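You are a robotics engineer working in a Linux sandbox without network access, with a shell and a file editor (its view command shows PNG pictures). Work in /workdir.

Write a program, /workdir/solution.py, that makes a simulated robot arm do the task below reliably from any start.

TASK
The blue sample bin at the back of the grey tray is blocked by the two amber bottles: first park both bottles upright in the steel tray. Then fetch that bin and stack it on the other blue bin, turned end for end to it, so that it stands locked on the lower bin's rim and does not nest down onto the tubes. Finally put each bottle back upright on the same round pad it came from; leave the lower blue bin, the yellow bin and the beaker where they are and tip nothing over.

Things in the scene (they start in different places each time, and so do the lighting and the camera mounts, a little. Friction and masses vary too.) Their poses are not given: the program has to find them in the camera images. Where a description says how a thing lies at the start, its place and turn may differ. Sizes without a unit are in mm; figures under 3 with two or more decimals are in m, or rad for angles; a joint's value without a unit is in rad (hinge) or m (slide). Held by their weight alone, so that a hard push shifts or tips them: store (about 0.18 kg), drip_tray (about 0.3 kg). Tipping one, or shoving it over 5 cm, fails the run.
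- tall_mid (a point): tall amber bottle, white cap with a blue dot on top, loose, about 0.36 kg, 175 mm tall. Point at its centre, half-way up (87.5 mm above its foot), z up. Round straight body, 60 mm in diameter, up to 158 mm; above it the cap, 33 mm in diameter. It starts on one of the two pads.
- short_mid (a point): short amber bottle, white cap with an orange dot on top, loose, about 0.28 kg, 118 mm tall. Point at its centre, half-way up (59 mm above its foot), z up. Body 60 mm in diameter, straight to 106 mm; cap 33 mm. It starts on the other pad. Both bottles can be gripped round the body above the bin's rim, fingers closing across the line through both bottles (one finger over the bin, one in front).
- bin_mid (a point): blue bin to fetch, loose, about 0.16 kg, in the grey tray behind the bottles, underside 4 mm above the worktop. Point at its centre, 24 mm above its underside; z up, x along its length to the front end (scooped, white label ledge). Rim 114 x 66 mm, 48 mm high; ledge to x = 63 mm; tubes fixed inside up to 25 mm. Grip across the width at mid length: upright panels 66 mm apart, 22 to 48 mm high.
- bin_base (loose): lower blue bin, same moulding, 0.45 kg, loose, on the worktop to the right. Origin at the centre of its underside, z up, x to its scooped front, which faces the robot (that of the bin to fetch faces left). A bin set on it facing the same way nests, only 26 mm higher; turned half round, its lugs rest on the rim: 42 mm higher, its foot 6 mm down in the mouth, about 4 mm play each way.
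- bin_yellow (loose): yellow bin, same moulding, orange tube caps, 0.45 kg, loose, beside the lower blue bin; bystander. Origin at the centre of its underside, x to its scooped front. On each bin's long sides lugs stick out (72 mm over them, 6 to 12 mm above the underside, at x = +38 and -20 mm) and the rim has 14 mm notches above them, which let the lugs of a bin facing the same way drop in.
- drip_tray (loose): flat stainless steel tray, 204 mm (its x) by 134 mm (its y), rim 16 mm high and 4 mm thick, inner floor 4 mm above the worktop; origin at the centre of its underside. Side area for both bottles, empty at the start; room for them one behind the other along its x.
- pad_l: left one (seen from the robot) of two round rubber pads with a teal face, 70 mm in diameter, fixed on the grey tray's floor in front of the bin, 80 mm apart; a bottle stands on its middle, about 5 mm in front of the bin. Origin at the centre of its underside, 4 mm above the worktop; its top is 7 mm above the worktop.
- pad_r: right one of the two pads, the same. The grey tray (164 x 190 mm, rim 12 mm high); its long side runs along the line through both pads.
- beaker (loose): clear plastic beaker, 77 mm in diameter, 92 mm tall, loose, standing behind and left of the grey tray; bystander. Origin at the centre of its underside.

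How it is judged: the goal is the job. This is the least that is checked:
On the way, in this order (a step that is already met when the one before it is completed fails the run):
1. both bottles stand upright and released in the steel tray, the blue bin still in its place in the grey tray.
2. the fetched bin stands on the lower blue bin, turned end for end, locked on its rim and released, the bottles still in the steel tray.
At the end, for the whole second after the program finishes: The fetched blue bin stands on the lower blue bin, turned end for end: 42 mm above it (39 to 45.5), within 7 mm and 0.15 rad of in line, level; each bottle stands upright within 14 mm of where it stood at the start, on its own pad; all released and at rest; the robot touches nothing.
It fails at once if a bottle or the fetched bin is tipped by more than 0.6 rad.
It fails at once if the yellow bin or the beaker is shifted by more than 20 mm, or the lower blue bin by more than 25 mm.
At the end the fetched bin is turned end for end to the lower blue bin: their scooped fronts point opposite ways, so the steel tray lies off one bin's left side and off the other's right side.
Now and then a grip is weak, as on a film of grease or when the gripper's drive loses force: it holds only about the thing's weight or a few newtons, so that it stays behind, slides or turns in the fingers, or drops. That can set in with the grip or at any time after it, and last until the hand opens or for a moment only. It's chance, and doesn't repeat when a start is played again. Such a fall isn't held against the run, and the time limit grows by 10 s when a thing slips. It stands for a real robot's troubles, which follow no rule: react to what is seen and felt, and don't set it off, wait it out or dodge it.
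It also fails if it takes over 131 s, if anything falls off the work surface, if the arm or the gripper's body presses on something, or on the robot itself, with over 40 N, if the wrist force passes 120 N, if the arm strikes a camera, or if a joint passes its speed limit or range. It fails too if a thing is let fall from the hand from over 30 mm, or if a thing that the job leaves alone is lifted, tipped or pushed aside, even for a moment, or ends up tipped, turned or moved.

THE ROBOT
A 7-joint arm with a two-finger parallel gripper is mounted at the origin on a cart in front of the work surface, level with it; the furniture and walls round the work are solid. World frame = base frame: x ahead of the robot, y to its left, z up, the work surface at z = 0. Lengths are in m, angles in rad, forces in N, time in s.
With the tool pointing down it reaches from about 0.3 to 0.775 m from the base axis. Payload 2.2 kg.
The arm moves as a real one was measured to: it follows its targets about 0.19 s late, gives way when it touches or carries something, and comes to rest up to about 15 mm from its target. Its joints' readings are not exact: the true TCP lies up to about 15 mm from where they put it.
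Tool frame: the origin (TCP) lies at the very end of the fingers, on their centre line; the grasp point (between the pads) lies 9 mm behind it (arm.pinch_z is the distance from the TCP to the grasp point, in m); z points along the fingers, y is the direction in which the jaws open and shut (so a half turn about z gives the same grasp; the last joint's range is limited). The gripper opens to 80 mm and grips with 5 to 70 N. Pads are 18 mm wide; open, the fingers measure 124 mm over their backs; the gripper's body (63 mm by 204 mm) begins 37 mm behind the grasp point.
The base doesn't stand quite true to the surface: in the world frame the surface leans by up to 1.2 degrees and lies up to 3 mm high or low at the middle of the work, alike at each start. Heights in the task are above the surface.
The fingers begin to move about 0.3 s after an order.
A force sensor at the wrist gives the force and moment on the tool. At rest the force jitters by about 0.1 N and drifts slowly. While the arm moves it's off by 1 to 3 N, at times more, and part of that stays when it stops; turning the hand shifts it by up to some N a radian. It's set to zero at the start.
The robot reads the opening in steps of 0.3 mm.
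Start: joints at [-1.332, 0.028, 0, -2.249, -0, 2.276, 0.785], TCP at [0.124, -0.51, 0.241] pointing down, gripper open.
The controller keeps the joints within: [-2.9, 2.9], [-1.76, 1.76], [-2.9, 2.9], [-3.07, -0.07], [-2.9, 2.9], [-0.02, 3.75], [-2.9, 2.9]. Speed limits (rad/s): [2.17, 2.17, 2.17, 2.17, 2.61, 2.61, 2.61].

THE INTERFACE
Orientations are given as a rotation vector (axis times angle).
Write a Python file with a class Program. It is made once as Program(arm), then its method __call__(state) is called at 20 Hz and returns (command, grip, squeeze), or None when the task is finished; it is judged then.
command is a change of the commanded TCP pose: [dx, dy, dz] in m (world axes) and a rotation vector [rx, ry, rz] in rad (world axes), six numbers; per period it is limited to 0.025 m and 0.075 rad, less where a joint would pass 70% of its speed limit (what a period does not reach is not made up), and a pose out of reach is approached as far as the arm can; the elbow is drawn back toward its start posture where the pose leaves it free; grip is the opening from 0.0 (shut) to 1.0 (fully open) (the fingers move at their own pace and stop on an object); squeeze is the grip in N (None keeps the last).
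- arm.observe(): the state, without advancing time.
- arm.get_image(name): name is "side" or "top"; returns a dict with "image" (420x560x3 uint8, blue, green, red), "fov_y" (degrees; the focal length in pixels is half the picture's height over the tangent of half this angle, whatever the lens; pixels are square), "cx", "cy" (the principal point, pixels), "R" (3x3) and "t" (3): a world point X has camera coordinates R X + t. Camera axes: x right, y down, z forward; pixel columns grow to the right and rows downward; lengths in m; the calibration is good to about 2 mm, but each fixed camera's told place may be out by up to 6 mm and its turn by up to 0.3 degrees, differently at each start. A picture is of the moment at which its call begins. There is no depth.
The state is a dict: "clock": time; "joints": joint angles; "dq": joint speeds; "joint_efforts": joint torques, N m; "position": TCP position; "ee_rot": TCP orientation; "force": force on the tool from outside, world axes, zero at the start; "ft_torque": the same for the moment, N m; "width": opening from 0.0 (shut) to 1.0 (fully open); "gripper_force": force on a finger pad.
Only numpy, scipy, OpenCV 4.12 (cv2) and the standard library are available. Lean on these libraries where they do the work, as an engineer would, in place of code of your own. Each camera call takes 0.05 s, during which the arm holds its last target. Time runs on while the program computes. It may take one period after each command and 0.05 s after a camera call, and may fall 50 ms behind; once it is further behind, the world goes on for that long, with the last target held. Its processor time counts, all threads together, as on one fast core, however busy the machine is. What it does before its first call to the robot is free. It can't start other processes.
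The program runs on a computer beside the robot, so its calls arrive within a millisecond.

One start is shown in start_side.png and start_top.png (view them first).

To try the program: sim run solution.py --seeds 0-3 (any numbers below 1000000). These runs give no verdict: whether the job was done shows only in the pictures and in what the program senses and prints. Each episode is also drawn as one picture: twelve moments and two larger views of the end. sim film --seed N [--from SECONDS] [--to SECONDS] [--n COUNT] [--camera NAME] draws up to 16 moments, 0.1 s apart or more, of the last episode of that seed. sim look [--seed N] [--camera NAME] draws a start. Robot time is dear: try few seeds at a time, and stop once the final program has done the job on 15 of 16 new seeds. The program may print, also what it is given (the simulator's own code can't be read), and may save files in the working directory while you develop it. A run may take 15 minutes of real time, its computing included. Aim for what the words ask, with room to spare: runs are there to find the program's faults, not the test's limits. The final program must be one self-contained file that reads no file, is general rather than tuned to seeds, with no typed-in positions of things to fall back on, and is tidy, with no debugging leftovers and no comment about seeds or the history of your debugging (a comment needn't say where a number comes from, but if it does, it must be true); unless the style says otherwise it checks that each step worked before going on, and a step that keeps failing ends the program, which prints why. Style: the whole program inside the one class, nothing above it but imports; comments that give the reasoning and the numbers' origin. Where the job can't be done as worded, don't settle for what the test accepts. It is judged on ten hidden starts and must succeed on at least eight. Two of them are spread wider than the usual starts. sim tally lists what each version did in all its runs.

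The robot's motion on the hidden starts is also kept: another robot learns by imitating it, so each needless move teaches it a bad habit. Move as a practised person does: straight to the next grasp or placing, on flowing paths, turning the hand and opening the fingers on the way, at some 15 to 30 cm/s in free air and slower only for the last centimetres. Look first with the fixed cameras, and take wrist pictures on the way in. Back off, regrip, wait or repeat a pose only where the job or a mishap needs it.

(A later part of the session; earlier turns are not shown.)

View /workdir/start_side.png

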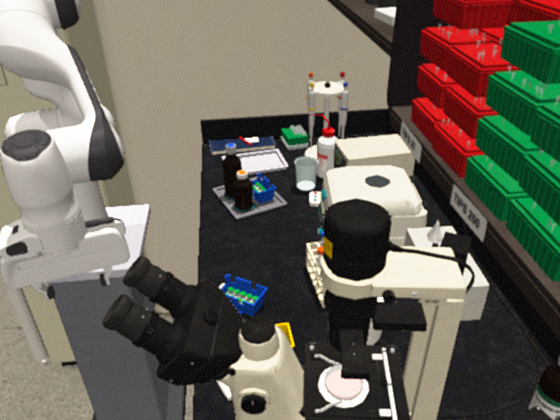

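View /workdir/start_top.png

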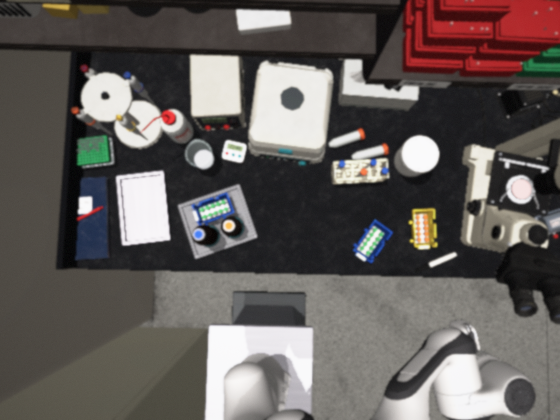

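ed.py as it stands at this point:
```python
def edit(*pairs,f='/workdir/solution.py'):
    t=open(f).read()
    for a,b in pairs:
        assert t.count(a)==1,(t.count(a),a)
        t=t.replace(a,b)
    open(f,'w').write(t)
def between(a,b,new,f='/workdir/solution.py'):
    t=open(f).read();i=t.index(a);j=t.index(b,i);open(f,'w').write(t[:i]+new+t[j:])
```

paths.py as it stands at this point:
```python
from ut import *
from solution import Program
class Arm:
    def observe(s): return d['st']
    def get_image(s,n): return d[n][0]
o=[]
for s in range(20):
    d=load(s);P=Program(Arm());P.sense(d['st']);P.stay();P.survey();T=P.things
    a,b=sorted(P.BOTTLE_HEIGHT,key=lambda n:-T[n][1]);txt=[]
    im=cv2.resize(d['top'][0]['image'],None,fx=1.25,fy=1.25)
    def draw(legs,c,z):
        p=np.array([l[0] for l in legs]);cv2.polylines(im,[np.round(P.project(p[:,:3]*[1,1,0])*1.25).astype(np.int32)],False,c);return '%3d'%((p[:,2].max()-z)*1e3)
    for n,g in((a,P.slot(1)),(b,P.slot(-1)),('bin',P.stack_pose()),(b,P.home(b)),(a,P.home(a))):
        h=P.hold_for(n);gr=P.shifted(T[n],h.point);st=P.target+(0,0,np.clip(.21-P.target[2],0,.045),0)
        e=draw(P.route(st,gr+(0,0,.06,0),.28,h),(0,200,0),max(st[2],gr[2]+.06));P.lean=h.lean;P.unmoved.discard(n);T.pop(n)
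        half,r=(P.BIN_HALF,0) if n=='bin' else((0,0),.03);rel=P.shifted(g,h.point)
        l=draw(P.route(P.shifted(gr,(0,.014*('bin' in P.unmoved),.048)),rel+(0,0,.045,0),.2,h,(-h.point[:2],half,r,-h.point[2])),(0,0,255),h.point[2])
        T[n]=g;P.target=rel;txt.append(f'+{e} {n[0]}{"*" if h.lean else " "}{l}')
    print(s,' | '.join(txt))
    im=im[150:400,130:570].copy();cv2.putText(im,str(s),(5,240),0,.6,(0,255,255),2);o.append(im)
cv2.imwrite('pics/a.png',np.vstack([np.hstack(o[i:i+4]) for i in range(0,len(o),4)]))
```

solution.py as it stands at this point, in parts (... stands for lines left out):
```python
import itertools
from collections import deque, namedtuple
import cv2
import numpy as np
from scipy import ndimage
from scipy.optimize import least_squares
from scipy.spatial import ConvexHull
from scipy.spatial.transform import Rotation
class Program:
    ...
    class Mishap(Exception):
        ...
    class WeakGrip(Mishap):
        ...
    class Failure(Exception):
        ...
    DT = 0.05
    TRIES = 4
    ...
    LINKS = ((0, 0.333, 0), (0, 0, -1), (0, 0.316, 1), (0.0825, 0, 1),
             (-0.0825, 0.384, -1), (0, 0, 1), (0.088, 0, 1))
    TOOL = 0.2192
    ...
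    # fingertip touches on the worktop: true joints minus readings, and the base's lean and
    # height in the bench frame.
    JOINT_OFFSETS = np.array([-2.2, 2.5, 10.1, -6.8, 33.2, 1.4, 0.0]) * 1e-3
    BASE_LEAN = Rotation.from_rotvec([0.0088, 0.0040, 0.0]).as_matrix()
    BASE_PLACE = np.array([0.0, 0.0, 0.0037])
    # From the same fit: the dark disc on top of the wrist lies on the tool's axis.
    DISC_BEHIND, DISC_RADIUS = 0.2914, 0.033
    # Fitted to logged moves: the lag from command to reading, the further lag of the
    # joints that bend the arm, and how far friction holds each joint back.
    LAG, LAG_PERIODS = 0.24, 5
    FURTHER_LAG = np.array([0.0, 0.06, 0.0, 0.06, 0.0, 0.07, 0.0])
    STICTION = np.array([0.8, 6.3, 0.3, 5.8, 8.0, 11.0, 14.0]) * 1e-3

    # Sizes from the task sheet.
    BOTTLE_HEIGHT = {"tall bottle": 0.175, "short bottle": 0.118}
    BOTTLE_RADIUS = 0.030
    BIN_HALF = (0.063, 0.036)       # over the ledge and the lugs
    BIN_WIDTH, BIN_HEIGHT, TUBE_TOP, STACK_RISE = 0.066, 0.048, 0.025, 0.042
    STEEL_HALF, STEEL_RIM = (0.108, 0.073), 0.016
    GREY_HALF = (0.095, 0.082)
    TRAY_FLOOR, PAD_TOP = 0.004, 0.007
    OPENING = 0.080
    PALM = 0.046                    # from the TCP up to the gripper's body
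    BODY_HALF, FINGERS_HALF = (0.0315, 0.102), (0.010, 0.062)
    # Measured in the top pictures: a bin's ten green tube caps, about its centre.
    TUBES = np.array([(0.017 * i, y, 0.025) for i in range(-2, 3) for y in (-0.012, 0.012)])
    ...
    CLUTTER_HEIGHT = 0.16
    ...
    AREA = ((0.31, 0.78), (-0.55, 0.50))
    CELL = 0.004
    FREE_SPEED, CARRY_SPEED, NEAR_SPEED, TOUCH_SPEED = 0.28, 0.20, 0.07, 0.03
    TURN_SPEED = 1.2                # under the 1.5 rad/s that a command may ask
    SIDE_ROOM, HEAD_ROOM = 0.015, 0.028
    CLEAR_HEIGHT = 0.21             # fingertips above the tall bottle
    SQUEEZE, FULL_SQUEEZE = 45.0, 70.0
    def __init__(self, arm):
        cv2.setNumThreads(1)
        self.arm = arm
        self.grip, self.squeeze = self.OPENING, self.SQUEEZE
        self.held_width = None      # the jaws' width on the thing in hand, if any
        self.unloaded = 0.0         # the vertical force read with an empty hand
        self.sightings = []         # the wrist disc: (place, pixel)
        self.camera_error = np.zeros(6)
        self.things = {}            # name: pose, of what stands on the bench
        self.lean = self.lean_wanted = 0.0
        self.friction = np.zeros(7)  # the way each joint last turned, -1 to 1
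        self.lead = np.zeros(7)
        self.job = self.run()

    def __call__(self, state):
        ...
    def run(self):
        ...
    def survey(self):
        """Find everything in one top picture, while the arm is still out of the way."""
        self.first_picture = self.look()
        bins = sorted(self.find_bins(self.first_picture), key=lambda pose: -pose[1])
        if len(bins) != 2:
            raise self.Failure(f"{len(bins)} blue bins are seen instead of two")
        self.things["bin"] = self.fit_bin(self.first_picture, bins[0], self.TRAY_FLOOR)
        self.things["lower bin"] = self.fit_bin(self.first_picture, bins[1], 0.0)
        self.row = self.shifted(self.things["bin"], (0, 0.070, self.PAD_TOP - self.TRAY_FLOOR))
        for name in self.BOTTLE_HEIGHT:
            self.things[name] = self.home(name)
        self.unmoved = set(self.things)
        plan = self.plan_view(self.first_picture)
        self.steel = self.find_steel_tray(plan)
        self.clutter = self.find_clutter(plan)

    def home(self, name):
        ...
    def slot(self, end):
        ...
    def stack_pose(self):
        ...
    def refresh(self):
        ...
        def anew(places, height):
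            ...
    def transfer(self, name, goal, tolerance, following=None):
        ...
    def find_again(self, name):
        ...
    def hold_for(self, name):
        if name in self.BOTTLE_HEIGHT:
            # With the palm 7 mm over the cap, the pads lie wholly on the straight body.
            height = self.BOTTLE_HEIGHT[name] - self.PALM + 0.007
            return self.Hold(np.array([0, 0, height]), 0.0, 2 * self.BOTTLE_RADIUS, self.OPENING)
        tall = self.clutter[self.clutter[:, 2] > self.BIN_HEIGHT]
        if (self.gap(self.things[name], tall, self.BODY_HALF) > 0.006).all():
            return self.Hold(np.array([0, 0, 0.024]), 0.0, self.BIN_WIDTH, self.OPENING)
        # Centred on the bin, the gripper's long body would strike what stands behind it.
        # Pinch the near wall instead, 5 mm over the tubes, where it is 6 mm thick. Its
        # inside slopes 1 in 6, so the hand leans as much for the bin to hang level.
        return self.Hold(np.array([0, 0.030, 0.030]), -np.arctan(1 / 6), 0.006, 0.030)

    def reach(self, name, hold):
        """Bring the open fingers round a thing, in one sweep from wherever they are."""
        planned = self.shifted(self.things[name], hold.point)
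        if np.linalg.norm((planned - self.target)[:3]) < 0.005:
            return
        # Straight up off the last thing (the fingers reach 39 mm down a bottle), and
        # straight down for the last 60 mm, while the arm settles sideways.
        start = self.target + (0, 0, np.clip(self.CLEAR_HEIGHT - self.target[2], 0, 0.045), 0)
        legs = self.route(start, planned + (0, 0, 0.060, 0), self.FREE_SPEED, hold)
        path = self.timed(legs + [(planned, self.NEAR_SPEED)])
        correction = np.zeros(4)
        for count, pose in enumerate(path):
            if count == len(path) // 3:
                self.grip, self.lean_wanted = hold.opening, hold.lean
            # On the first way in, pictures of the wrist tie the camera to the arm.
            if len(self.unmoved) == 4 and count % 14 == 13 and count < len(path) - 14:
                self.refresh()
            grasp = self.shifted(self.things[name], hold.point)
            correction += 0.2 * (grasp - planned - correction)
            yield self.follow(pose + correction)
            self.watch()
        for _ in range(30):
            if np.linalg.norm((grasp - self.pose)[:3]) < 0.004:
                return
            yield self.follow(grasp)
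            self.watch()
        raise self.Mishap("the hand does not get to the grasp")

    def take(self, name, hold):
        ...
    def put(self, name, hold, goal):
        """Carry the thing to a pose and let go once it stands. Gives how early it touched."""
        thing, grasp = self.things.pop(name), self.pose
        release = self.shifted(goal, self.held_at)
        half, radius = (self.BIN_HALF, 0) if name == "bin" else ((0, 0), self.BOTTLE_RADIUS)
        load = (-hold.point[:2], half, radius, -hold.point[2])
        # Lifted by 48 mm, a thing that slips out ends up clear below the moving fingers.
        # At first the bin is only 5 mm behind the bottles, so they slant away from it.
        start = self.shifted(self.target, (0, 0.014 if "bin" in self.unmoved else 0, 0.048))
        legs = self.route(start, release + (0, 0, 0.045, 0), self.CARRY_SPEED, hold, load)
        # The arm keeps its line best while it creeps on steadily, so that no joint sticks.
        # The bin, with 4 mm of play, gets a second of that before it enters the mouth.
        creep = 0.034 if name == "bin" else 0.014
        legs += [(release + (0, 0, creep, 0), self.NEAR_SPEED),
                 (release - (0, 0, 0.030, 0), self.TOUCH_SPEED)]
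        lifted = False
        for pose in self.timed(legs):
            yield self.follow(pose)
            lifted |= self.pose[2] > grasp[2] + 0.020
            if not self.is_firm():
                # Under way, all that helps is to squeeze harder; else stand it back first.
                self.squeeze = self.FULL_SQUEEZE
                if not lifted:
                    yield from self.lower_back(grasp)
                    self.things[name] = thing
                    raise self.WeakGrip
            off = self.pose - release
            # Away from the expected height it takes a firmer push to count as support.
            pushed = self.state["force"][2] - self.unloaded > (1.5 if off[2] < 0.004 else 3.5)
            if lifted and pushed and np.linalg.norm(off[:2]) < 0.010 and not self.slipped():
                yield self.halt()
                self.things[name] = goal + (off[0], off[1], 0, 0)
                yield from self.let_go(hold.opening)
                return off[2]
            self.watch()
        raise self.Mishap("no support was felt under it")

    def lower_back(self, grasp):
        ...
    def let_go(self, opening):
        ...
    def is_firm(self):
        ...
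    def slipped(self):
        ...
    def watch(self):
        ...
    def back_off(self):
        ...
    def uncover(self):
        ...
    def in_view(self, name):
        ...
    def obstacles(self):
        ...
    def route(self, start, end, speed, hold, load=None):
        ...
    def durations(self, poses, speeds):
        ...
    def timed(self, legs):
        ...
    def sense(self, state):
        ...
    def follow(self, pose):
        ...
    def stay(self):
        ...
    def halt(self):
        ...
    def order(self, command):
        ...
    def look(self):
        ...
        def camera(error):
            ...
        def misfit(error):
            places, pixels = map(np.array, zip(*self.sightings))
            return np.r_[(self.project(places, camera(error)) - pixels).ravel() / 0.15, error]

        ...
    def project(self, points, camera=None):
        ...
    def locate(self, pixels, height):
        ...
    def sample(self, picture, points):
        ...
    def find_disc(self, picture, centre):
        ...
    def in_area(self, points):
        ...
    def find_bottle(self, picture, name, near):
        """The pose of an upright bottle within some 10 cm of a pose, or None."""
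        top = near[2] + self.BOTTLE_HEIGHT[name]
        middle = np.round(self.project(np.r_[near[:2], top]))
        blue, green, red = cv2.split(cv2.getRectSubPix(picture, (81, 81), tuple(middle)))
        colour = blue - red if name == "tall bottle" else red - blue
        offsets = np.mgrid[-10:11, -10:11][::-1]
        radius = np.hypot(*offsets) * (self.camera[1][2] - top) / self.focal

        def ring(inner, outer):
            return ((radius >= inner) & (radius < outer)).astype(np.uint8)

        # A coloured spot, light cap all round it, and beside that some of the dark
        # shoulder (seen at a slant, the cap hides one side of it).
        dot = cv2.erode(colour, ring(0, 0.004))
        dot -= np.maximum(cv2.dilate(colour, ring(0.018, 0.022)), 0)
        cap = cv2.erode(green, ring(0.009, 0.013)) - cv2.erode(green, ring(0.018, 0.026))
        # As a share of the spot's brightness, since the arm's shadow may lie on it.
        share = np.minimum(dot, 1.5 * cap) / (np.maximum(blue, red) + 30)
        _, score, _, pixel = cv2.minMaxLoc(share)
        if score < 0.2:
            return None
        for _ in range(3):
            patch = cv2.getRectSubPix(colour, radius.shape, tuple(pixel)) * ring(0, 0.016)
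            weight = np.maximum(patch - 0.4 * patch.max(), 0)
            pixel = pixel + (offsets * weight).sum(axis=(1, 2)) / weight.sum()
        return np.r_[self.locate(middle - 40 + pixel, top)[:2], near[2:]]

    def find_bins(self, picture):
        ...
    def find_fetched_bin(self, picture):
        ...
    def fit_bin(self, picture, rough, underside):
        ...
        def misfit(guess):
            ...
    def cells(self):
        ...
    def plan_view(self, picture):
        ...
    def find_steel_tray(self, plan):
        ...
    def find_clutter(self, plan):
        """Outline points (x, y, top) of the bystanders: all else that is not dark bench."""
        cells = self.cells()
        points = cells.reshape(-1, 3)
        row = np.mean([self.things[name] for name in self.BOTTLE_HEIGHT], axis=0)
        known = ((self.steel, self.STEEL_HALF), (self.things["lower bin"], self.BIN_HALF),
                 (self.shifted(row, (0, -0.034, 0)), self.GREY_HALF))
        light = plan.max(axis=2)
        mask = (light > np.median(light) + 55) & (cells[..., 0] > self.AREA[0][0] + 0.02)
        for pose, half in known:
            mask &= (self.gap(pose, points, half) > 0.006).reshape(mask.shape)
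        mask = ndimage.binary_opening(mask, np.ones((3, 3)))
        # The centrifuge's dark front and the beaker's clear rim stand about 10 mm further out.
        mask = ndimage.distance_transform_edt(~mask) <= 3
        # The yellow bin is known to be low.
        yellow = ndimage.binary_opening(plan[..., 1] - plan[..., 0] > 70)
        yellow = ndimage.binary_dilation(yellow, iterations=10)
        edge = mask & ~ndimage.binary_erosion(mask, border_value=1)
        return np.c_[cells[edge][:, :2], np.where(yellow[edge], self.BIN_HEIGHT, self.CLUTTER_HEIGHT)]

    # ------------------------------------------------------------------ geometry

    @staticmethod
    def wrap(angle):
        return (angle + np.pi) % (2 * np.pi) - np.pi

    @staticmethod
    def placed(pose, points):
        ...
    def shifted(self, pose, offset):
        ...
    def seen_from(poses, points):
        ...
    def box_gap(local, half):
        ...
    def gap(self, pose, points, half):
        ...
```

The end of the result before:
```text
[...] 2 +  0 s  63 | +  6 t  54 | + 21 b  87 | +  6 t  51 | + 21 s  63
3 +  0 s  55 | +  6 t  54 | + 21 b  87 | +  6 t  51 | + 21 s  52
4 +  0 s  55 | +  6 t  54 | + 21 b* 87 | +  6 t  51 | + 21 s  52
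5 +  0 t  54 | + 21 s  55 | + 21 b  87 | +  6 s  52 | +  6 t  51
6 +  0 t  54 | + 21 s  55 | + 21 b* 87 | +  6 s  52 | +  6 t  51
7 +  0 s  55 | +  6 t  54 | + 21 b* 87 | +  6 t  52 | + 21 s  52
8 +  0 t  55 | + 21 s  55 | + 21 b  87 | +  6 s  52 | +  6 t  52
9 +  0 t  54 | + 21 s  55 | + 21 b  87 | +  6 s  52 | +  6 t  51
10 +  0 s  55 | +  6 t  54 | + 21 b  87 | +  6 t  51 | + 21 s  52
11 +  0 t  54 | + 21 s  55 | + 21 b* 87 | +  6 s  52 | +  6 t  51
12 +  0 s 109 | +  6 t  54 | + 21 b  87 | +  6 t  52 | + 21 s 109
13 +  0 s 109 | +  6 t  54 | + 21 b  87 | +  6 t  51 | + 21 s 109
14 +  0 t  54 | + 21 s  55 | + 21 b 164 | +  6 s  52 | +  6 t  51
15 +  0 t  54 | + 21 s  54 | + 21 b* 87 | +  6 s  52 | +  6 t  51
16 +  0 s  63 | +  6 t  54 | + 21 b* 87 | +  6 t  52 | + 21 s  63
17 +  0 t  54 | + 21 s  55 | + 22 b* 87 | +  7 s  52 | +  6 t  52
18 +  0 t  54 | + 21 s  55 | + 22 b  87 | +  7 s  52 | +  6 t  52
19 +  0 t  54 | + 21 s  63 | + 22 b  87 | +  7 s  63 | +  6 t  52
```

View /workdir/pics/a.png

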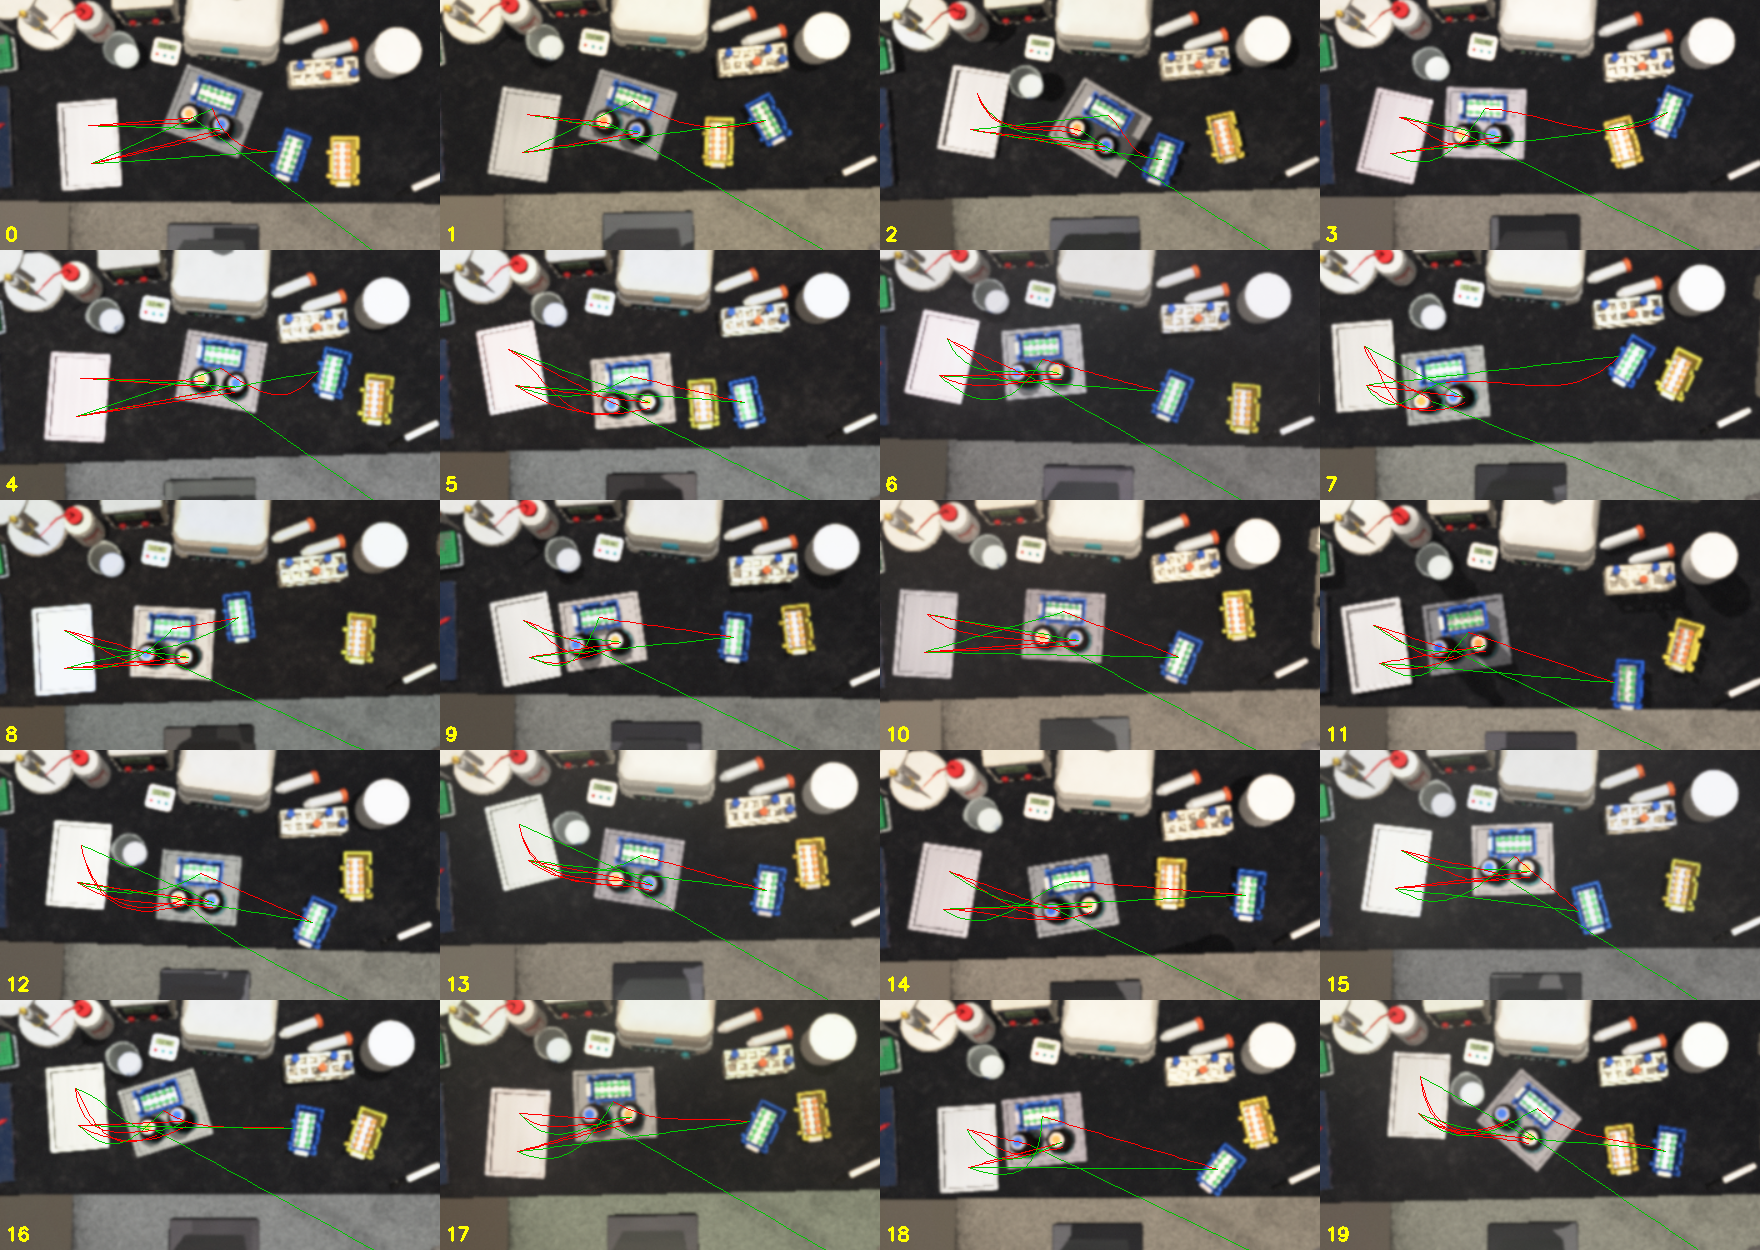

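```bash
cd /workdir; python3 - <<'E'
from ed import *
between("        # The centrifuge's dark front and","    # ------------------------------------------------------------------ geometry",'''        # The yellow bin is known to be low.
        blobs, count = ndimage.label(mask)
        share = ndimage.mean(plan[..., 1] - plan[..., 0] > 60, blobs, np.arange(count + 1))
        yellow = mask & (share[blobs] > 0.3)
        outlines = []
        for part, top in ((yellow, self.BIN_HEIGHT), (mask & ~yellow, self.CLUTTER_HEIGHT)):
            # The centrifuge's dark front and the beaker's clear rim stand about 10 mm further out.
            part = ndimage.binary_dilation(part, cv2.getStructuringElement(cv2.MORPH_ELLIPSE, (7, 7)))
            outlines.append(cells[part & ~ndimage.binary_erosion(part, border_value=1)] + (0, 0, top))
        return np.vstack(outlines)

''')
edit(("self.BODY_HALF) > 0.006)","self.BODY_HALF) > 0.005)"),
("        self.row = self.shifted(","        # The bottles stand in a row about 70 mm to the bin's left, which is toward the robot.\n        self.row = self.shifted("),
("        if score < 0.2:\n","        if score < 0.2:             # about half of what the caps were measured to score\n"),
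("            places, pixels = map(","            # A sighting counts as good to 0.15 pixel.\n            places, pixels = map("),
("        known = ((self.steel,","        # The grey tray's middle lies about half-way from the bottles to the bin.\n        known = ((self.steel,"),
("(0.108, 0.073), 0.016\n","(0.108, 0.073), 0.016   # with the 6 mm flange that the pictures show\n"),
("if len(self.unmoved) == 4 and count % 14 == 13","if first_way_in and count % 14 == 13"),
("        correction = np.zeros(4)\n","        first_way_in = self.unmoved == set(self.things)\n        correction = np.zeros(4)\n"),
("        self.lean = self.lean_wanted = 0.0\n","        self.unmoved = set()        # the things that still stand as surveyed\n        self.lean = self.lean_wanted = 0.0\n"),
("    # Fitted to logged moves: the lag","    # Rounded from a fit to logged moves: the lag"),
("        if \"bin\" in","        if \"bin\" in") if 0 else ("    DT = 0.05\n","    DT = 0.05\n"),
)
E
python3 paths.py | cut -c1-50; cat solution.py; awk 'length>100' solution.py
```

```text
0 +  0 s  55 | +  6 t  54 | + 21 b* 87 | +  6 t  5
1 +  0 s  55 | +  6 t  54 | + 21 b  87 | +  6 t  5
2 +  0 s  63 | +  6 t  54 | + 21 b  87 | +  6 t  5
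3 +  0 s  55 | +  6 t  54 | + 21 b  87 | +  6 t  5
4 +  0 s  55 | +  6 t  54 | + 21 b* 87 | +  6 t  5
5 +  0 t  54 | + 21 s  55 | + 21 b  87 | +  6 s  5
6 +  0 t  54 | + 21 s  55 | + 21 b* 87 | +  6 s  5
7 +  0 s  55 | +  6 t  54 | + 21 b* 87 | +  6 t  5
8 +  0 t  55 | + 21 s  55 | + 21 b  87 | +  6 s  5
9 +  0 t  54 | + 21 s  55 | + 21 b  87 | +  6 s  5
10 +  0 s  55 | +  6 t  54 | + 21 b  87 | +  6 t  
11 +  0 t  54 | + 21 s  55 | + 21 b* 87 | +  6 s  
12 +  0 s 109 | +  6 t  54 | + 21 b  87 | +  6 t  
13 +  0 s 109 | +  6 t  54 | + 21 b  87 | +  6 t  
14 +  0 t  54 | + 21 s  55 | + 21 b  87 | +  6 s  
15 +  0 t  54 | + 21 s  54 | + 21 b* 87 | +  6 s  
16 +  0 s  63 | +  6 t  54 | + 21 b* 87 | +  6 t  
17 +  0 t  54 | + 21 s  55 | + 22 b* 87 | +  7 s  
18 +  0 t  54 | + 21 s  55 | + 22 b  87 | +  7 s  
19 +  0 t  54 | + 21 s  63 | + 22 b  87 | +  7 s  
import itertools
from collections import deque, namedtuple

import cv2
import numpy as np
from scipy import ndimage
from scipy.optimize import least_squares
from scipy.spatial import ConvexHull
from scipy.spatial.transform import Rotation


class Program:
    """Park two bottles, stack the bin behind them end for end, put the bottles back.

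    Everything is reckoned in the bench frame (worktop at z = 0) in m, rad, N and s.
    A pose is (x, y, z, yaw): of the TCP pointing down, or of a thing's underside.
    The job is one generator that yields a command each period.
    """

    class Mishap(Exception):
        """A step went wrong in a way that another try may mend."""

    class WeakGrip(Mishap):
        """The grip is weak, and the thing stands where it was found."""

    class Failure(Exception):
        """The job cannot go on."""

    # A way to hold a thing: the TCP in its frame, the hand's lean about the thing's x,
    # the width that the jaws should close to, and their opening before and after.
    Hold = namedtuple("Hold", "point lean width opening")

    DT = 0.05
    TRIES = 4

    # The arm's links (modified DH: a, d, twist in quarter turns) and the TCP beyond joint 7.
    # These are a Panda's figures; they reproduce the reported TCP from the reported joints.
    LINKS = ((0, 0.333, 0), (0, 0, -1), (0, 0.316, 1), (0.0825, 0, 1),
             (-0.0825, 0.384, -1), (0, 0, 1), (0.088, 0, 1))
    TOOL = 0.2192
    # Calibration of this cell, fitted once to pictures of the wrist and fingertips and to
    # fingertip touches on the worktop: true joints minus readings, and the base's lean and
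    # height in the bench frame.
    JOINT_OFFSETS = np.array([-2.2, 2.5, 10.1, -6.8, 33.2, 1.4, 0.0]) * 1e-3
    BASE_LEAN = Rotation.from_rotvec([0.0088, 0.0040, 0.0]).as_matrix()
    BASE_PLACE = np.array([0.0, 0.0, 0.0037])
    # From the same fit: the dark disc on top of the wrist lies on the tool's axis.
    DISC_BEHIND, DISC_RADIUS = 0.2914, 0.033
    # Rounded from a fit to logged moves: the lag from command to reading, the further lag of the
    # joints that bend the arm, and how far friction holds each joint back.
    LAG, LAG_PERIODS = 0.24, 5
    FURTHER_LAG = np.array([0.0, 0.06, 0.0, 0.06, 0.0, 0.07, 0.0])
    STICTION = np.array([0.8, 6.3, 0.3, 5.8, 8.0, 11.0, 14.0]) * 1e-3

    # Sizes from the task sheet.
    BOTTLE_HEIGHT = {"tall bottle": 0.175, "short bottle": 0.118}
    BOTTLE_RADIUS = 0.030
    BIN_HALF = (0.063, 0.036)       # over the ledge and the lugs
    BIN_WIDTH, BIN_HEIGHT, TUBE_TOP, STACK_RISE = 0.066, 0.048, 0.025, 0.042
    STEEL_HALF, STEEL_RIM = (0.108, 0.073), 0.016   # with the 6 mm flange that the pictures show
    GREY_HALF = (0.095, 0.082)
    TRAY_FLOOR, PAD_TOP = 0.004, 0.007
    OPENING = 0.080
    PALM = 0.046                    # from the TCP up to the gripper's body
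    BODY_HALF, FINGERS_HALF = (0.0315, 0.102), (0.010, 0.062)
    # Measured in the top pictures: a bin's ten green tube caps, about its centre.
    TUBES = np.array([(0.017 * i, y, 0.025) for i in range(-2, 3) for y in (-0.012, 0.012)])
    # The top camera gives no heights, so unknown things count as tall as the centrifuge.
    CLUTTER_HEIGHT = 0.16

    # The part of the bench that is searched: from its front edge to the end of the reach.
    AREA = ((0.31, 0.78), (-0.55, 0.50))
    CELL = 0.004

    FREE_SPEED, CARRY_SPEED, NEAR_SPEED, TOUCH_SPEED = 0.28, 0.20, 0.07, 0.03
    TURN_SPEED = 1.2                # under the 1.5 rad/s that a command may ask
    SIDE_ROOM, HEAD_ROOM = 0.015, 0.028
    CLEAR_HEIGHT = 0.21             # fingertips above the tall bottle
    SQUEEZE, FULL_SQUEEZE = 45.0, 70.0

    def __init__(self, arm):
        cv2.setNumThreads(1)
        self.arm = arm
        self.grip, self.squeeze = self.OPENING, self.SQUEEZE
        self.held_width = None      # the jaws' width on the thing in hand, if any
        self.unloaded = 0.0         # the vertical force read with an empty hand
        self.sightings = []         # the wrist disc: (place, pixel)
        self.camera_error = np.zeros(6)
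        self.things = {}            # name: pose, of what stands on the bench
        self.unmoved = set()        # the things that still stand as surveyed
        self.lean = self.lean_wanted = 0.0
        self.friction = np.zeros(7)  # the way each joint last turned, -1 to 1
        self.lead = np.zeros(7)
        self.job = self.run()

    def __call__(self, state):
        self.sense(state)
        try:
            return next(self.job, None)
        except (self.Failure, self.Mishap) as reason:
            print(f"Stopped: {reason}")
            return None

    # ------------------------------------------------------------------ the job

    def run(self):
        self.stay()
        self.survey()
        # The bottle nearer the steel tray goes first, to the far end, and comes back last:
        # so neither has to be carried past the other.
        first, second = sorted(self.BOTTLE_HEIGHT, key=lambda name: -self.things[name][1])
        yield from self.transfer(first, lambda: self.slot(+1), 0.016, following=second)
        yield from self.transfer(second, lambda: self.slot(-1), 0.016, following="bin")
        yield from self.transfer("bin", self.stack_pose, 0.0055, following=second)
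        yield from self.transfer(second, lambda: self.home(second), 0.009, following=first)
        yield from self.transfer(first, lambda: self.home(first), 0.009)
        print("Done: the bin is stacked and both bottles are back on their pads.")

    def survey(self):
        """Find everything in one top picture, while the arm is still out of the way."""
        self.first_picture = self.look()
        bins = sorted(self.find_bins(self.first_picture), key=lambda pose: -pose[1])
        if len(bins) != 2:
            raise self.Failure(f"{len(bins)} blue bins are seen instead of two")
        self.things["bin"] = self.fit_bin(self.first_picture, bins[0], self.TRAY_FLOOR)
        self.things["lower bin"] = self.fit_bin(self.first_picture, bins[1], 0.0)
        # The bottles stand in a row about 70 mm to the bin's left, which is toward the robot.
        self.row = self.shifted(self.things["bin"], (0, 0.070, self.PAD_TOP - self.TRAY_FLOOR))
        for name in self.BOTTLE_HEIGHT:
            self.things[name] = self.home(name)
        self.unmoved = set(self.things)
        plan = self.plan_view(self.first_picture)
        self.steel = self.find_steel_tray(plan)
        self.clutter = self.find_clutter(plan)

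    def home(self, name):
        """Where a bottle stood at the start; its yaw has the jaws close across the row."""
        pose = self.find_bottle(self.first_picture, name, self.row)
        if pose is None:
            raise self.Failure(f"the {name} is not seen in front of the bin")
        return pose

    def slot(self, end):
        """A place at the steel tray's far (+1) or near (-1) end, with the hand across it.

        At 48 mm from the middle a bottle is 20 mm from the rim, and the hand's body is
        34 mm from the other bottle.
        """
        return self.shifted(self.steel, (0.048 * end, 0, self.TRAY_FLOOR))

    def stack_pose(self):
        x, y, _, yaw = self.things["lower bin"]
        return np.array([x, y, self.STACK_RISE, self.wrap(yaw + np.pi)])

    def refresh(self):
        """Take a picture, and place what the survey saw anew with the bettered camera."""
        before = self.camera
        picture = self.look()

        def anew(places, height):
            points = np.insert(places[..., :2], 2, height, axis=-1)
            places[..., :2] = self.locate(self.project(points, before), height)[..., :2]

        anew(self.steel, 0.0)
        anew(self.clutter, 0.0)
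        for name in self.unmoved:
            anew(self.things[name], self.BOTTLE_HEIGHT.get(name, self.TUBE_TOP))
        return picture

    def transfer(self, name, goal, tolerance, following=None):
        """Move a thing to goal(), and see that it stands there; if not, try again.

        The goal is a function because it is worked out with the latest camera pose.
        """
        for _ in range(self.TRIES):
            smooth = False
            try:
                hold = self.hold_for(name)
                yield from self.reach(name, hold)
                yield from self.take(name, hold)
                early = yield from self.put(name, hold, goal())
                if early > 0.004:
                    raise self.Mishap(f"it touched down {early * 1000:.0f} mm early")
                smooth = True
                # The hand hides its work: look at it from the next grasp, before gripping.
                if following:
                    yield from self.reach(following, self.hold_for(following))
                else:
                    yield from self.uncover()
            except self.WeakGrip:
                print(f"The grip on the {name} is weak: gripping afresh.")
                yield from self.let_go(hold.opening)
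                continue
            except self.Mishap as reason:
                print(f"Moving the {name}: {reason}.")
                self.lost_at = np.r_[self.pose[:2], self.TRAY_FLOOR, self.pose[3]]
                yield from self.back_off()
            off = self.find_again(name) - goal()
            there = np.linalg.norm(off[:2]) < tolerance
            if name == "bin":
                # With its foot on the rim, a bin stops 6 mm early and leans so that it
                # looks only some 2 mm out of line.
                there &= abs(self.wrap(off[3])) < 0.1 and (smooth or np.linalg.norm(off[:2]) < 0.002)
            if there:
                return
            print(f"The {name} is not in its place yet.")
        raise self.Failure(f"the {name} could not be put in its place in {self.TRIES} tries")

    def find_again(self, name):
        """Look where a thing that was handled now stands."""
        picture = self.refresh()
        felt = self.things.get(name)
        if name == "bin":
            seen = self.find_fetched_bin(picture)
        else:
            seen = self.find_bottle(picture, name, self.lost_at if felt is None else felt)
        if seen is not None:
            self.things[name] = seen
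        elif felt is None or self.in_view(name):
            raise self.Failure(f"the {name} is not seen standing upright")
        return self.things[name]

    # ------------------------------------------------------------------ handling

    def hold_for(self, name):
        if name in self.BOTTLE_HEIGHT:
            # With the palm 7 mm over the cap, the pads lie wholly on the straight body.
            height = self.BOTTLE_HEIGHT[name] - self.PALM + 0.007
            return self.Hold(np.array([0, 0, height]), 0.0, 2 * self.BOTTLE_RADIUS, self.OPENING)
        tall = self.clutter[self.clutter[:, 2] > self.BIN_HEIGHT]
        if (self.gap(self.things[name], tall, self.BODY_HALF) > 0.005).all():
            return self.Hold(np.array([0, 0, 0.024]), 0.0, self.BIN_WIDTH, self.OPENING)
        # Centred on the bin, the gripper's long body would strike what stands behind it.
        # Pinch the near wall instead, 5 mm over the tubes, where it is 6 mm thick. Its
        # inside slopes 1 in 6, so the hand leans as much for the bin to hang level.
        return self.Hold(np.array([0, 0.030, 0.030]), -np.arctan(1 / 6), 0.006, 0.030)

    def reach(self, name, hold):
        """Bring the open fingers round a thing, in one sweep from wherever they are."""
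        planned = self.shifted(self.things[name], hold.point)
        if np.linalg.norm((planned - self.target)[:3]) < 0.005:
            return
        # Straight up off the last thing (the fingers reach 39 mm down a bottle), and
        # straight down for the last 60 mm, while the arm settles sideways.
        start = self.target + (0, 0, np.clip(self.CLEAR_HEIGHT - self.target[2], 0, 0.045), 0)
        legs = self.route(start, planned + (0, 0, 0.060, 0), self.FREE_SPEED, hold)
        path = self.timed(legs + [(planned, self.NEAR_SPEED)])
        first_way_in = self.unmoved == set(self.things)
        correction = np.zeros(4)
        for count, pose in enumerate(path):
            if count == len(path) // 3:
                self.grip, self.lean_wanted = hold.opening, hold.lean
            # On the first way in, pictures of the wrist tie the camera to the arm.
            if first_way_in and count % 14 == 13 and count < len(path) - 14:
                self.refresh()
            grasp = self.shifted(self.things[name], hold.point)
            correction += 0.2 * (grasp - planned - correction)
            yield self.follow(pose + correction)
            self.watch()
        for _ in range(30):
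            if np.linalg.norm((grasp - self.pose)[:3]) < 0.004:
                return
            yield self.follow(grasp)
            self.watch()
        raise self.Mishap("the hand does not get to the grasp")

    def take(self, name, hold):
        """Close the fingers, and note where on the thing they did."""
        self.grip, self.squeeze = 0.0, self.SQUEEZE
        yield self.follow(self.target)
        self.unloaded = self.state["force"][2]
        for _ in range(25):
            before = self.width
            yield self.follow(self.target)
            if self.is_firm() and abs(self.width - before) < 0.0005:
                break
        self.unmoved.discard(name)
        if abs(self.width - hold.width) > 0.004:
            raise self.Mishap(f"the jaws closed to {self.width * 1000:.0f} mm")
        if not self.is_firm():
            raise self.WeakGrip
        self.held_width = self.width
        # The jaws centre the thing across; along and up it stays as it was met.
        thing = self.things[name]
        along = self.seen_from(thing, self.pose[None])[0, 0]
        self.held_at = np.array([along, hold.point[1], self.pose[2] - thing[2]])

    def put(self, name, hold, goal):
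        """Carry the thing to a pose and let go once it stands. Gives how early it touched."""
< truncated lines 310-511 >
...as one lag ago.
        """
        clock, trail = self.state["clock"], np.array(self.trail)
        due = np.array([np.interp(clock - self.LAG, trail[:, 0], past) for past in trail.T[1:]])
        attitude = Rotation.from_euler("xz", (np.pi + due[4], due[3]))
        error = np.r_[due[:3] - self.pose[:3],
                      (attitude * Rotation.from_matrix(self.tool.T)).as_rotvec()]
        leaning = np.clip(self.lean_wanted - self.lean, -0.008, 0.008)
        step = np.insert(pose - self.target, 3, leaning * np.array([np.cos(pose[3]), np.sin(pose[3])]))
        # The controller's drawing back of the elbow turns the joints too.
        turning = self.state["dq"] * self.DT
        joint_step = turning + np.linalg.pinv(self.jacobian) @ (step - self.jacobian @ turning)
        self.friction = np.clip(self.friction + np.clip(joint_step / 0.002, -0.5, 0.5), -1, 1)
        lead = self.STICTION * self.friction + self.FURTHER_LAG * joint_step / self.DT
        command = (step + self.jacobian @ (lead - self.lead)
                   + 0.12 * error + 0.25 * (error - self.error))
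        self.target, self.error, self.lead = pose, error, lead
        self.lean += leaning
        self.trail.append(np.r_[clock, pose, self.lean])
        return self.order(command)

    def stay(self):
        """Take the present pose as the target."""
        self.target, self.error = self.pose.copy(), np.zeros(6)
        self.trail = deque([np.r_[self.state["clock"], self.target, self.lean]], maxlen=10)

    def halt(self):
        """The command that stops the arm where it is, by taking back the target's head start."""
        ahead = self.target - self.pose - self.error[[0, 1, 2, 5]]
        self.stay()
        return self.order(-np.insert(ahead, 3, (0, 0)))

    def order(self, command):
        in_world = command.reshape(2, 3) @ self.BASE_LEAN
        return in_world.ravel(), self.grip / self.OPENING, self.squeeze

    # ------------------------------------------------------------------ the camera

    def look(self):
        """Take a top picture. Each sight of the wrist's disc betters the camera's pose."""
        self.sense(self.arm.observe())
        shot = self.arm.get_image("top")
        picture = shot["image"].astype(np.float32)
        self.focal = len(picture) / 2 / np.tan(np.radians(shot["fov_y"]) / 2)
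        self.principal = np.array([shot["cx"], shot["cy"]])
        told_turn = shot["R"] @ self.BASE_LEAN.T
        told_place = self.BASE_PLACE - told_turn.T @ shot["t"]

        def camera(error):
            # In units of the usual error: about half of the 0.3 degrees and 6 mm stated.
            return (Rotation.from_rotvec(0.0025 * error[:3]).as_matrix() @ told_turn,
                    told_place + 0.003 * error[3:])

        def misfit(error):
            # A sighting counts as good to 0.15 pixel.
            places, pixels = map(np.array, zip(*self.sightings))
            return np.r_[(self.project(places, camera(error)) - pixels).ravel() / 0.15, error]

        self.camera = camera(self.camera_error)
        disc = self.pose[:3] - self.DISC_BEHIND * self.tool[:, 2]
        pixel = self.find_disc(picture, disc)
        if pixel is not None:
            self.sightings.append((disc, pixel))
            self.camera_error = least_squares(misfit, self.camera_error, loss="soft_l1",
                                              f_scale=2.0, max_nfev=6).x
            self.camera = camera(self.camera_error)
        return picture

    def project(self, points, camera=None):
        turn, place = camera or self.camera
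        seen = (points - place) @ turn.T
        return self.focal * seen[..., :2] / seen[..., 2:] + self.principal

    def locate(self, pixels, height):
        """The points at a known height that are seen at these pixels."""
        turn, place = self.camera
        rays = (pixels - self.principal) / self.focal @ turn[:2] + turn[2]
        return place + rays * (height - place[2]) / rays[..., 2:]

    def sample(self, picture, points):
        return cv2.remap(picture, self.project(points).astype(np.float32), None, cv2.INTER_CUBIC)

    def find_disc(self, picture, centre):
        """The pixel of the wrist disc's centre, from its dark-to-white edge, or None."""
        grey = cv2.cvtColor(picture, cv2.COLOR_BGR2GRAY)
        turn = np.linspace(0, 2 * np.pi, 60, endpoint=False)
        basis = np.c_[np.cos(turn), np.sin(turn), np.ones(len(turn))]
        spokes = basis[:, :2] @ self.tool[:, :2].T
        for reach in (0.016, 0.006, 0.004):
            radii = self.DISC_RADIUS + np.arange(-reach, reach, 0.0002)
            profiles = self.sample(grey, centre + spokes[:, None] * radii[:, None])
            slopes = ndimage.gaussian_filter1d(profiles, 4, order=1, mode="nearest")
            edge = radii[slopes.argmax(axis=1)] - self.DISC_RADIUS
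            fit = least_squares(lambda x: basis @ x - edge, np.zeros(3), lambda x: basis.copy(),
                                loss="cauchy", f_scale=reach / 8, x_scale=0.002, ftol=1e-3)
            centre = centre + self.tool[:, :2] @ fit.x[:2]
        is_round = np.median(np.abs(fit.fun)) < 0.0013 and abs(fit.x[2]) < 0.0012
        return self.project(centre) if is_round else None

    # ------------------------------------------------------------------ finding things

    def in_area(self, points):
        low, high = np.transpose(self.AREA)
        return ((points[..., :2] > low) & (points[..., :2] < high)).all(axis=-1)

    def find_bottle(self, picture, name, near):
        """The pose of an upright bottle within some 10 cm of a pose, or None."""
        top = near[2] + self.BOTTLE_HEIGHT[name]
        middle = np.round(self.project(np.r_[near[:2], top]))
        blue, green, red = cv2.split(cv2.getRectSubPix(picture, (81, 81), tuple(middle)))
        colour = blue - red if name == "tall bottle" else red - blue
        offsets = np.mgrid[-10:11, -10:11][::-1]
        radius = np.hypot(*offsets) * (self.camera[1][2] - top) / self.focal

        def ring(inner, outer):
            return ((radius >= inner) & (radius < outer)).astype(np.uint8)

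        # A coloured spot, light cap all round it, and beside that some of the dark
        # shoulder (seen at a slant, the cap hides one side of it).
        dot = cv2.erode(colour, ring(0, 0.004))
        dot -= np.maximum(cv2.dilate(colour, ring(0.018, 0.022)), 0)
        cap = cv2.erode(green, ring(0.009, 0.013)) - cv2.erode(green, ring(0.018, 0.026))
        # As a share of the spot's brightness, since the arm's shadow may lie on it.
        share = np.minimum(dot, 1.5 * cap) / (np.maximum(blue, red) + 30)
        _, score, _, pixel = cv2.minMaxLoc(share)
        if score < 0.2:             # about half of what the caps were measured to score
            return None
        for _ in range(3):
            patch = cv2.getRectSubPix(colour, radius.shape, tuple(pixel)) * ring(0, 0.016)
            weight = np.maximum(patch - 0.4 * patch.max(), 0)
            pixel = pixel + (offsets * weight).sum(axis=(1, 2)) / weight.sum()
        return np.r_[self.locate(middle - 40 + pixel, top)[:2], near[2:]]

    def find_bins(self, picture):
        """Rough poses of the blue bins: patches of green caps with blue round them."""
        blue, green, red = cv2.split(picture)
        caps = cv2.GaussianBlur(np.maximum(green - np.maximum(red, blue) - 8, 0), (0, 0), 2.5)
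        patches, count = ndimage.label(caps > 6)
        poses = []
        for label in range(1, count + 1):
            patch = (patches == label).astype(np.uint8)
            if not 150 < patch.sum() < 900:
                continue
            points = self.locate(cv2.findNonZero(patch)[:, 0], self.TUBE_TOP)
            border = cv2.dilate(patch, np.ones((7, 7))) > patch
            if self.in_area(points.mean(axis=0)) and np.median((blue - red)[border]) > 25:
                axis = np.linalg.eigh(np.cov(points[:, :2].T))[1][:, 1]
                poses.append(np.r_[points[:, :2].mean(axis=0), 0, np.arctan2(axis[1], axis[0])])
        return poses

    def find_fetched_bin(self, picture):
        """The pose of the fetched bin wherever it stands upright, or None."""
        lower = self.things["lower bin"]
        rough = max(self.find_bins(picture), key=lambda pose: np.linalg.norm((pose - lower)[:2]),
                    default=None)
        if rough is None:
            return None
        on_top = np.linalg.norm((rough - lower)[:2]) < 0.05
        pose = self.fit_bin(picture, rough, self.STACK_RISE if on_top else self.TRAY_FLOOR)
        is_lower = on_top and abs(self.wrap(pose[3] - lower[3])) < 0.5
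        return None if is_lower else pose

    def fit_bin(self, picture, rough, underside):
        """A bin's pose, by fitting ten blurred spots to its tube caps."""
        middle = self.project(rough[:3] + (0, 0, self.TUBE_TOP))
        x, y = np.round(middle).astype(int)
        pixels = np.mgrid[x - 20:x + 21, y - 20:y + 21].reshape(2, -1).T
        inside = self.gap(rough, self.locate(pixels, rough[2] + self.TUBE_TOP), (0.048, 0.026)) == 0
        pixels = pixels[inside]
        # This mix of the channels is zero for both the white rack and the blue wall.
        greenness = picture[pixels[:, 1], pixels[:, 0]] @ (-0.32, 1.0, -0.68)

        def misfit(guess):
            spots = self.project(self.placed(np.insert(guess, 2, underside), self.TUBES))
            model = np.exp(-((pixels[:, None] - spots) ** 2).sum(axis=2) / 7.0).sum(axis=1)
            return np.polyval(np.polyfit(model, greenness, 1), model) - greenness

        guess = np.r_[self.locate(middle, underside + self.TUBE_TOP)[:2], rough[3]]
        fit = least_squares(misfit, guess, x_scale=(0.001, 0.001, 0.03), method="lm", ftol=1e-4)
        pose = np.insert(fit.x, 2, underside)
        # The front is the end with the white label, 58 mm from the centre.
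        ends = self.placed(pose, np.array([[(x, y, 0.028) for y in (-0.01, 0, 0.01)]
                                           for x in (0.058, -0.058)]))
        front, back = self.sample(picture, ends)[..., 2].mean(axis=1)
        pose[3] = self.wrap(pose[3] + (np.pi if back > front else 0))
        return pose

    def cells(self):
        """The grid of points on the worktop that the plan view shows."""
        x, y = np.meshgrid(*(np.arange(*ends, self.CELL) for ends in self.AREA), indexing="ij")
        return np.dstack([x, y, np.zeros_like(x)])

    def plan_view(self, picture):
        return self.sample(picture, self.cells())

    def find_steel_tray(self, plan):
        """The best match for a bright rectangle of the tray's size on the dark bench."""
        bright = np.clip(plan.min(axis=2), 60, 170)
        patch = np.moveaxis(np.mgrid[-32:33, -32:33], 0, -1).reshape(-1, 2) * self.CELL
        in_reach = np.linalg.norm(self.cells(), axis=2) < 0.73
        best = None
        for yaw in np.arange(-0.8, 0.81, 0.05):
            gap = self.gap(np.array([0, 0, 0, yaw]), patch, self.STEEL_HALF).reshape(65, 65)
            inside, border = gap == 0, (gap > 0) & (gap < 0.012)
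            kernel = inside / inside.sum() - 0.5 * border / border.sum()
            score = cv2.filter2D(bright, -1, kernel, borderType=cv2.BORDER_REPLICATE)
            _, peak, _, (column, row) = cv2.minMaxLoc(score * in_reach)
            if best is None or peak > best[0]:
                best = peak, row, column, yaw
        peak, row, column, yaw = best
        if peak < 95:               # a perfect match gives 170 - 60 / 2
            raise self.Failure("the steel tray is not seen")
        centre = self.locate(self.project(self.cells()[row, column]), self.STEEL_RIM / 2)
        return np.r_[centre[:2], 0, yaw]

    def find_clutter(self, plan):
        """Outline points (x, y, top) of the bystanders: all else that is not dark bench."""
        cells = self.cells()
        points = cells.reshape(-1, 3)
        row = np.mean([self.things[name] for name in self.BOTTLE_HEIGHT], axis=0)
        # The grey tray's middle lies about half-way from the bottles to the bin.
        known = ((self.steel, self.STEEL_HALF), (self.things["lower bin"], self.BIN_HALF),
                 (self.shifted(row, (0, -0.034, 0)), self.GREY_HALF))
        light = plan.max(axis=2)
        mask = (light > np.median(light) + 55) & (cells[..., 0] > self.AREA[0][0] + 0.02)
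        for pose, half in known:
            mask &= (self.gap(pose, points, half) > 0.006).reshape(mask.shape)
        mask = ndimage.binary_opening(mask, np.ones((3, 3)))
        # The yellow bin is known to be low.
        blobs, count = ndimage.label(mask)
        share = ndimage.mean(plan[..., 1] - plan[..., 0] > 60, blobs, np.arange(count + 1))
        yellow = mask & (share[blobs] > 0.3)
        outlines = []
        for part, top in ((yellow, self.BIN_HEIGHT), (mask & ~yellow, self.CLUTTER_HEIGHT)):
            # The centrifuge's dark front and the beaker's clear rim stand about 10 mm further out.
            part = ndimage.binary_dilation(part, cv2.getStructuringElement(cv2.MORPH_ELLIPSE, (7, 7)))
            outlines.append(cells[part & ~ndimage.binary_erosion(part, border_value=1)] + (0, 0, top))
        return np.vstack(outlines)

    # ------------------------------------------------------------------ geometry

    @staticmethod
    def wrap(angle):
        return (angle + np.pi) % (2 * np.pi) - np.pi

    @staticmethod
    def placed(pose, points):
        """Points given in a pose's frame, in the bench frame."""
        return pose[:3] + np.asarray(points) @ Rotation.from_euler("z", pose[3]).as_matrix().T

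    def shifted(self, pose, offset):
        return np.r_[self.placed(pose, offset), pose[3]]

    @staticmethod
    def seen_from(poses, points):
        """The (x, y) of points in the frame of a pose, or of each of several."""
        x, y = points[:, 0] - poses[..., :1], points[:, 1] - poses[..., 1:2]
        cos, sin = np.cos(poses[..., 3:]), np.sin(poses[..., 3:])
        return np.stack([cos * x + sin * y, cos * y - sin * x], axis=-1)

    @staticmethod
    def box_gap(local, half):
        beyond = np.maximum(np.abs(local) - half, 0)
        return np.sqrt(beyond[..., 0] ** 2 + beyond[..., 1] ** 2)

    def gap(self, pose, points, half):
        """How far points lie outside a rectangle about a pose."""
        return self.box_gap(self.seen_from(pose, points), half)
                there &= abs(self.wrap(off[3])) < 0.1 and (smooth or np.linalg.norm(off[:2]) < 0.002)
            beside = (points[:, 2] == self.CLUTTER_HEIGHT) & (points[:, 2] > ends[:, 2:3] + underside)
            rooms.append(np.min(gaps - 0.003, axis=0, where=beside, initial=radius + self.SIDE_ROOM))
        step = np.insert(pose - self.target, 3, leaning * np.array([np.cos(pose[3]), np.sin(pose[3])]))
            part = ndimage.binary_dilation(part, cv2.getStructuringElement(cv2.MORPH_ELLIPSE, (7, 7)))
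            outlines.append(cells[part & ~ndimage.binary_erosion(part, border_value=1)] + (0, 0, top))
```

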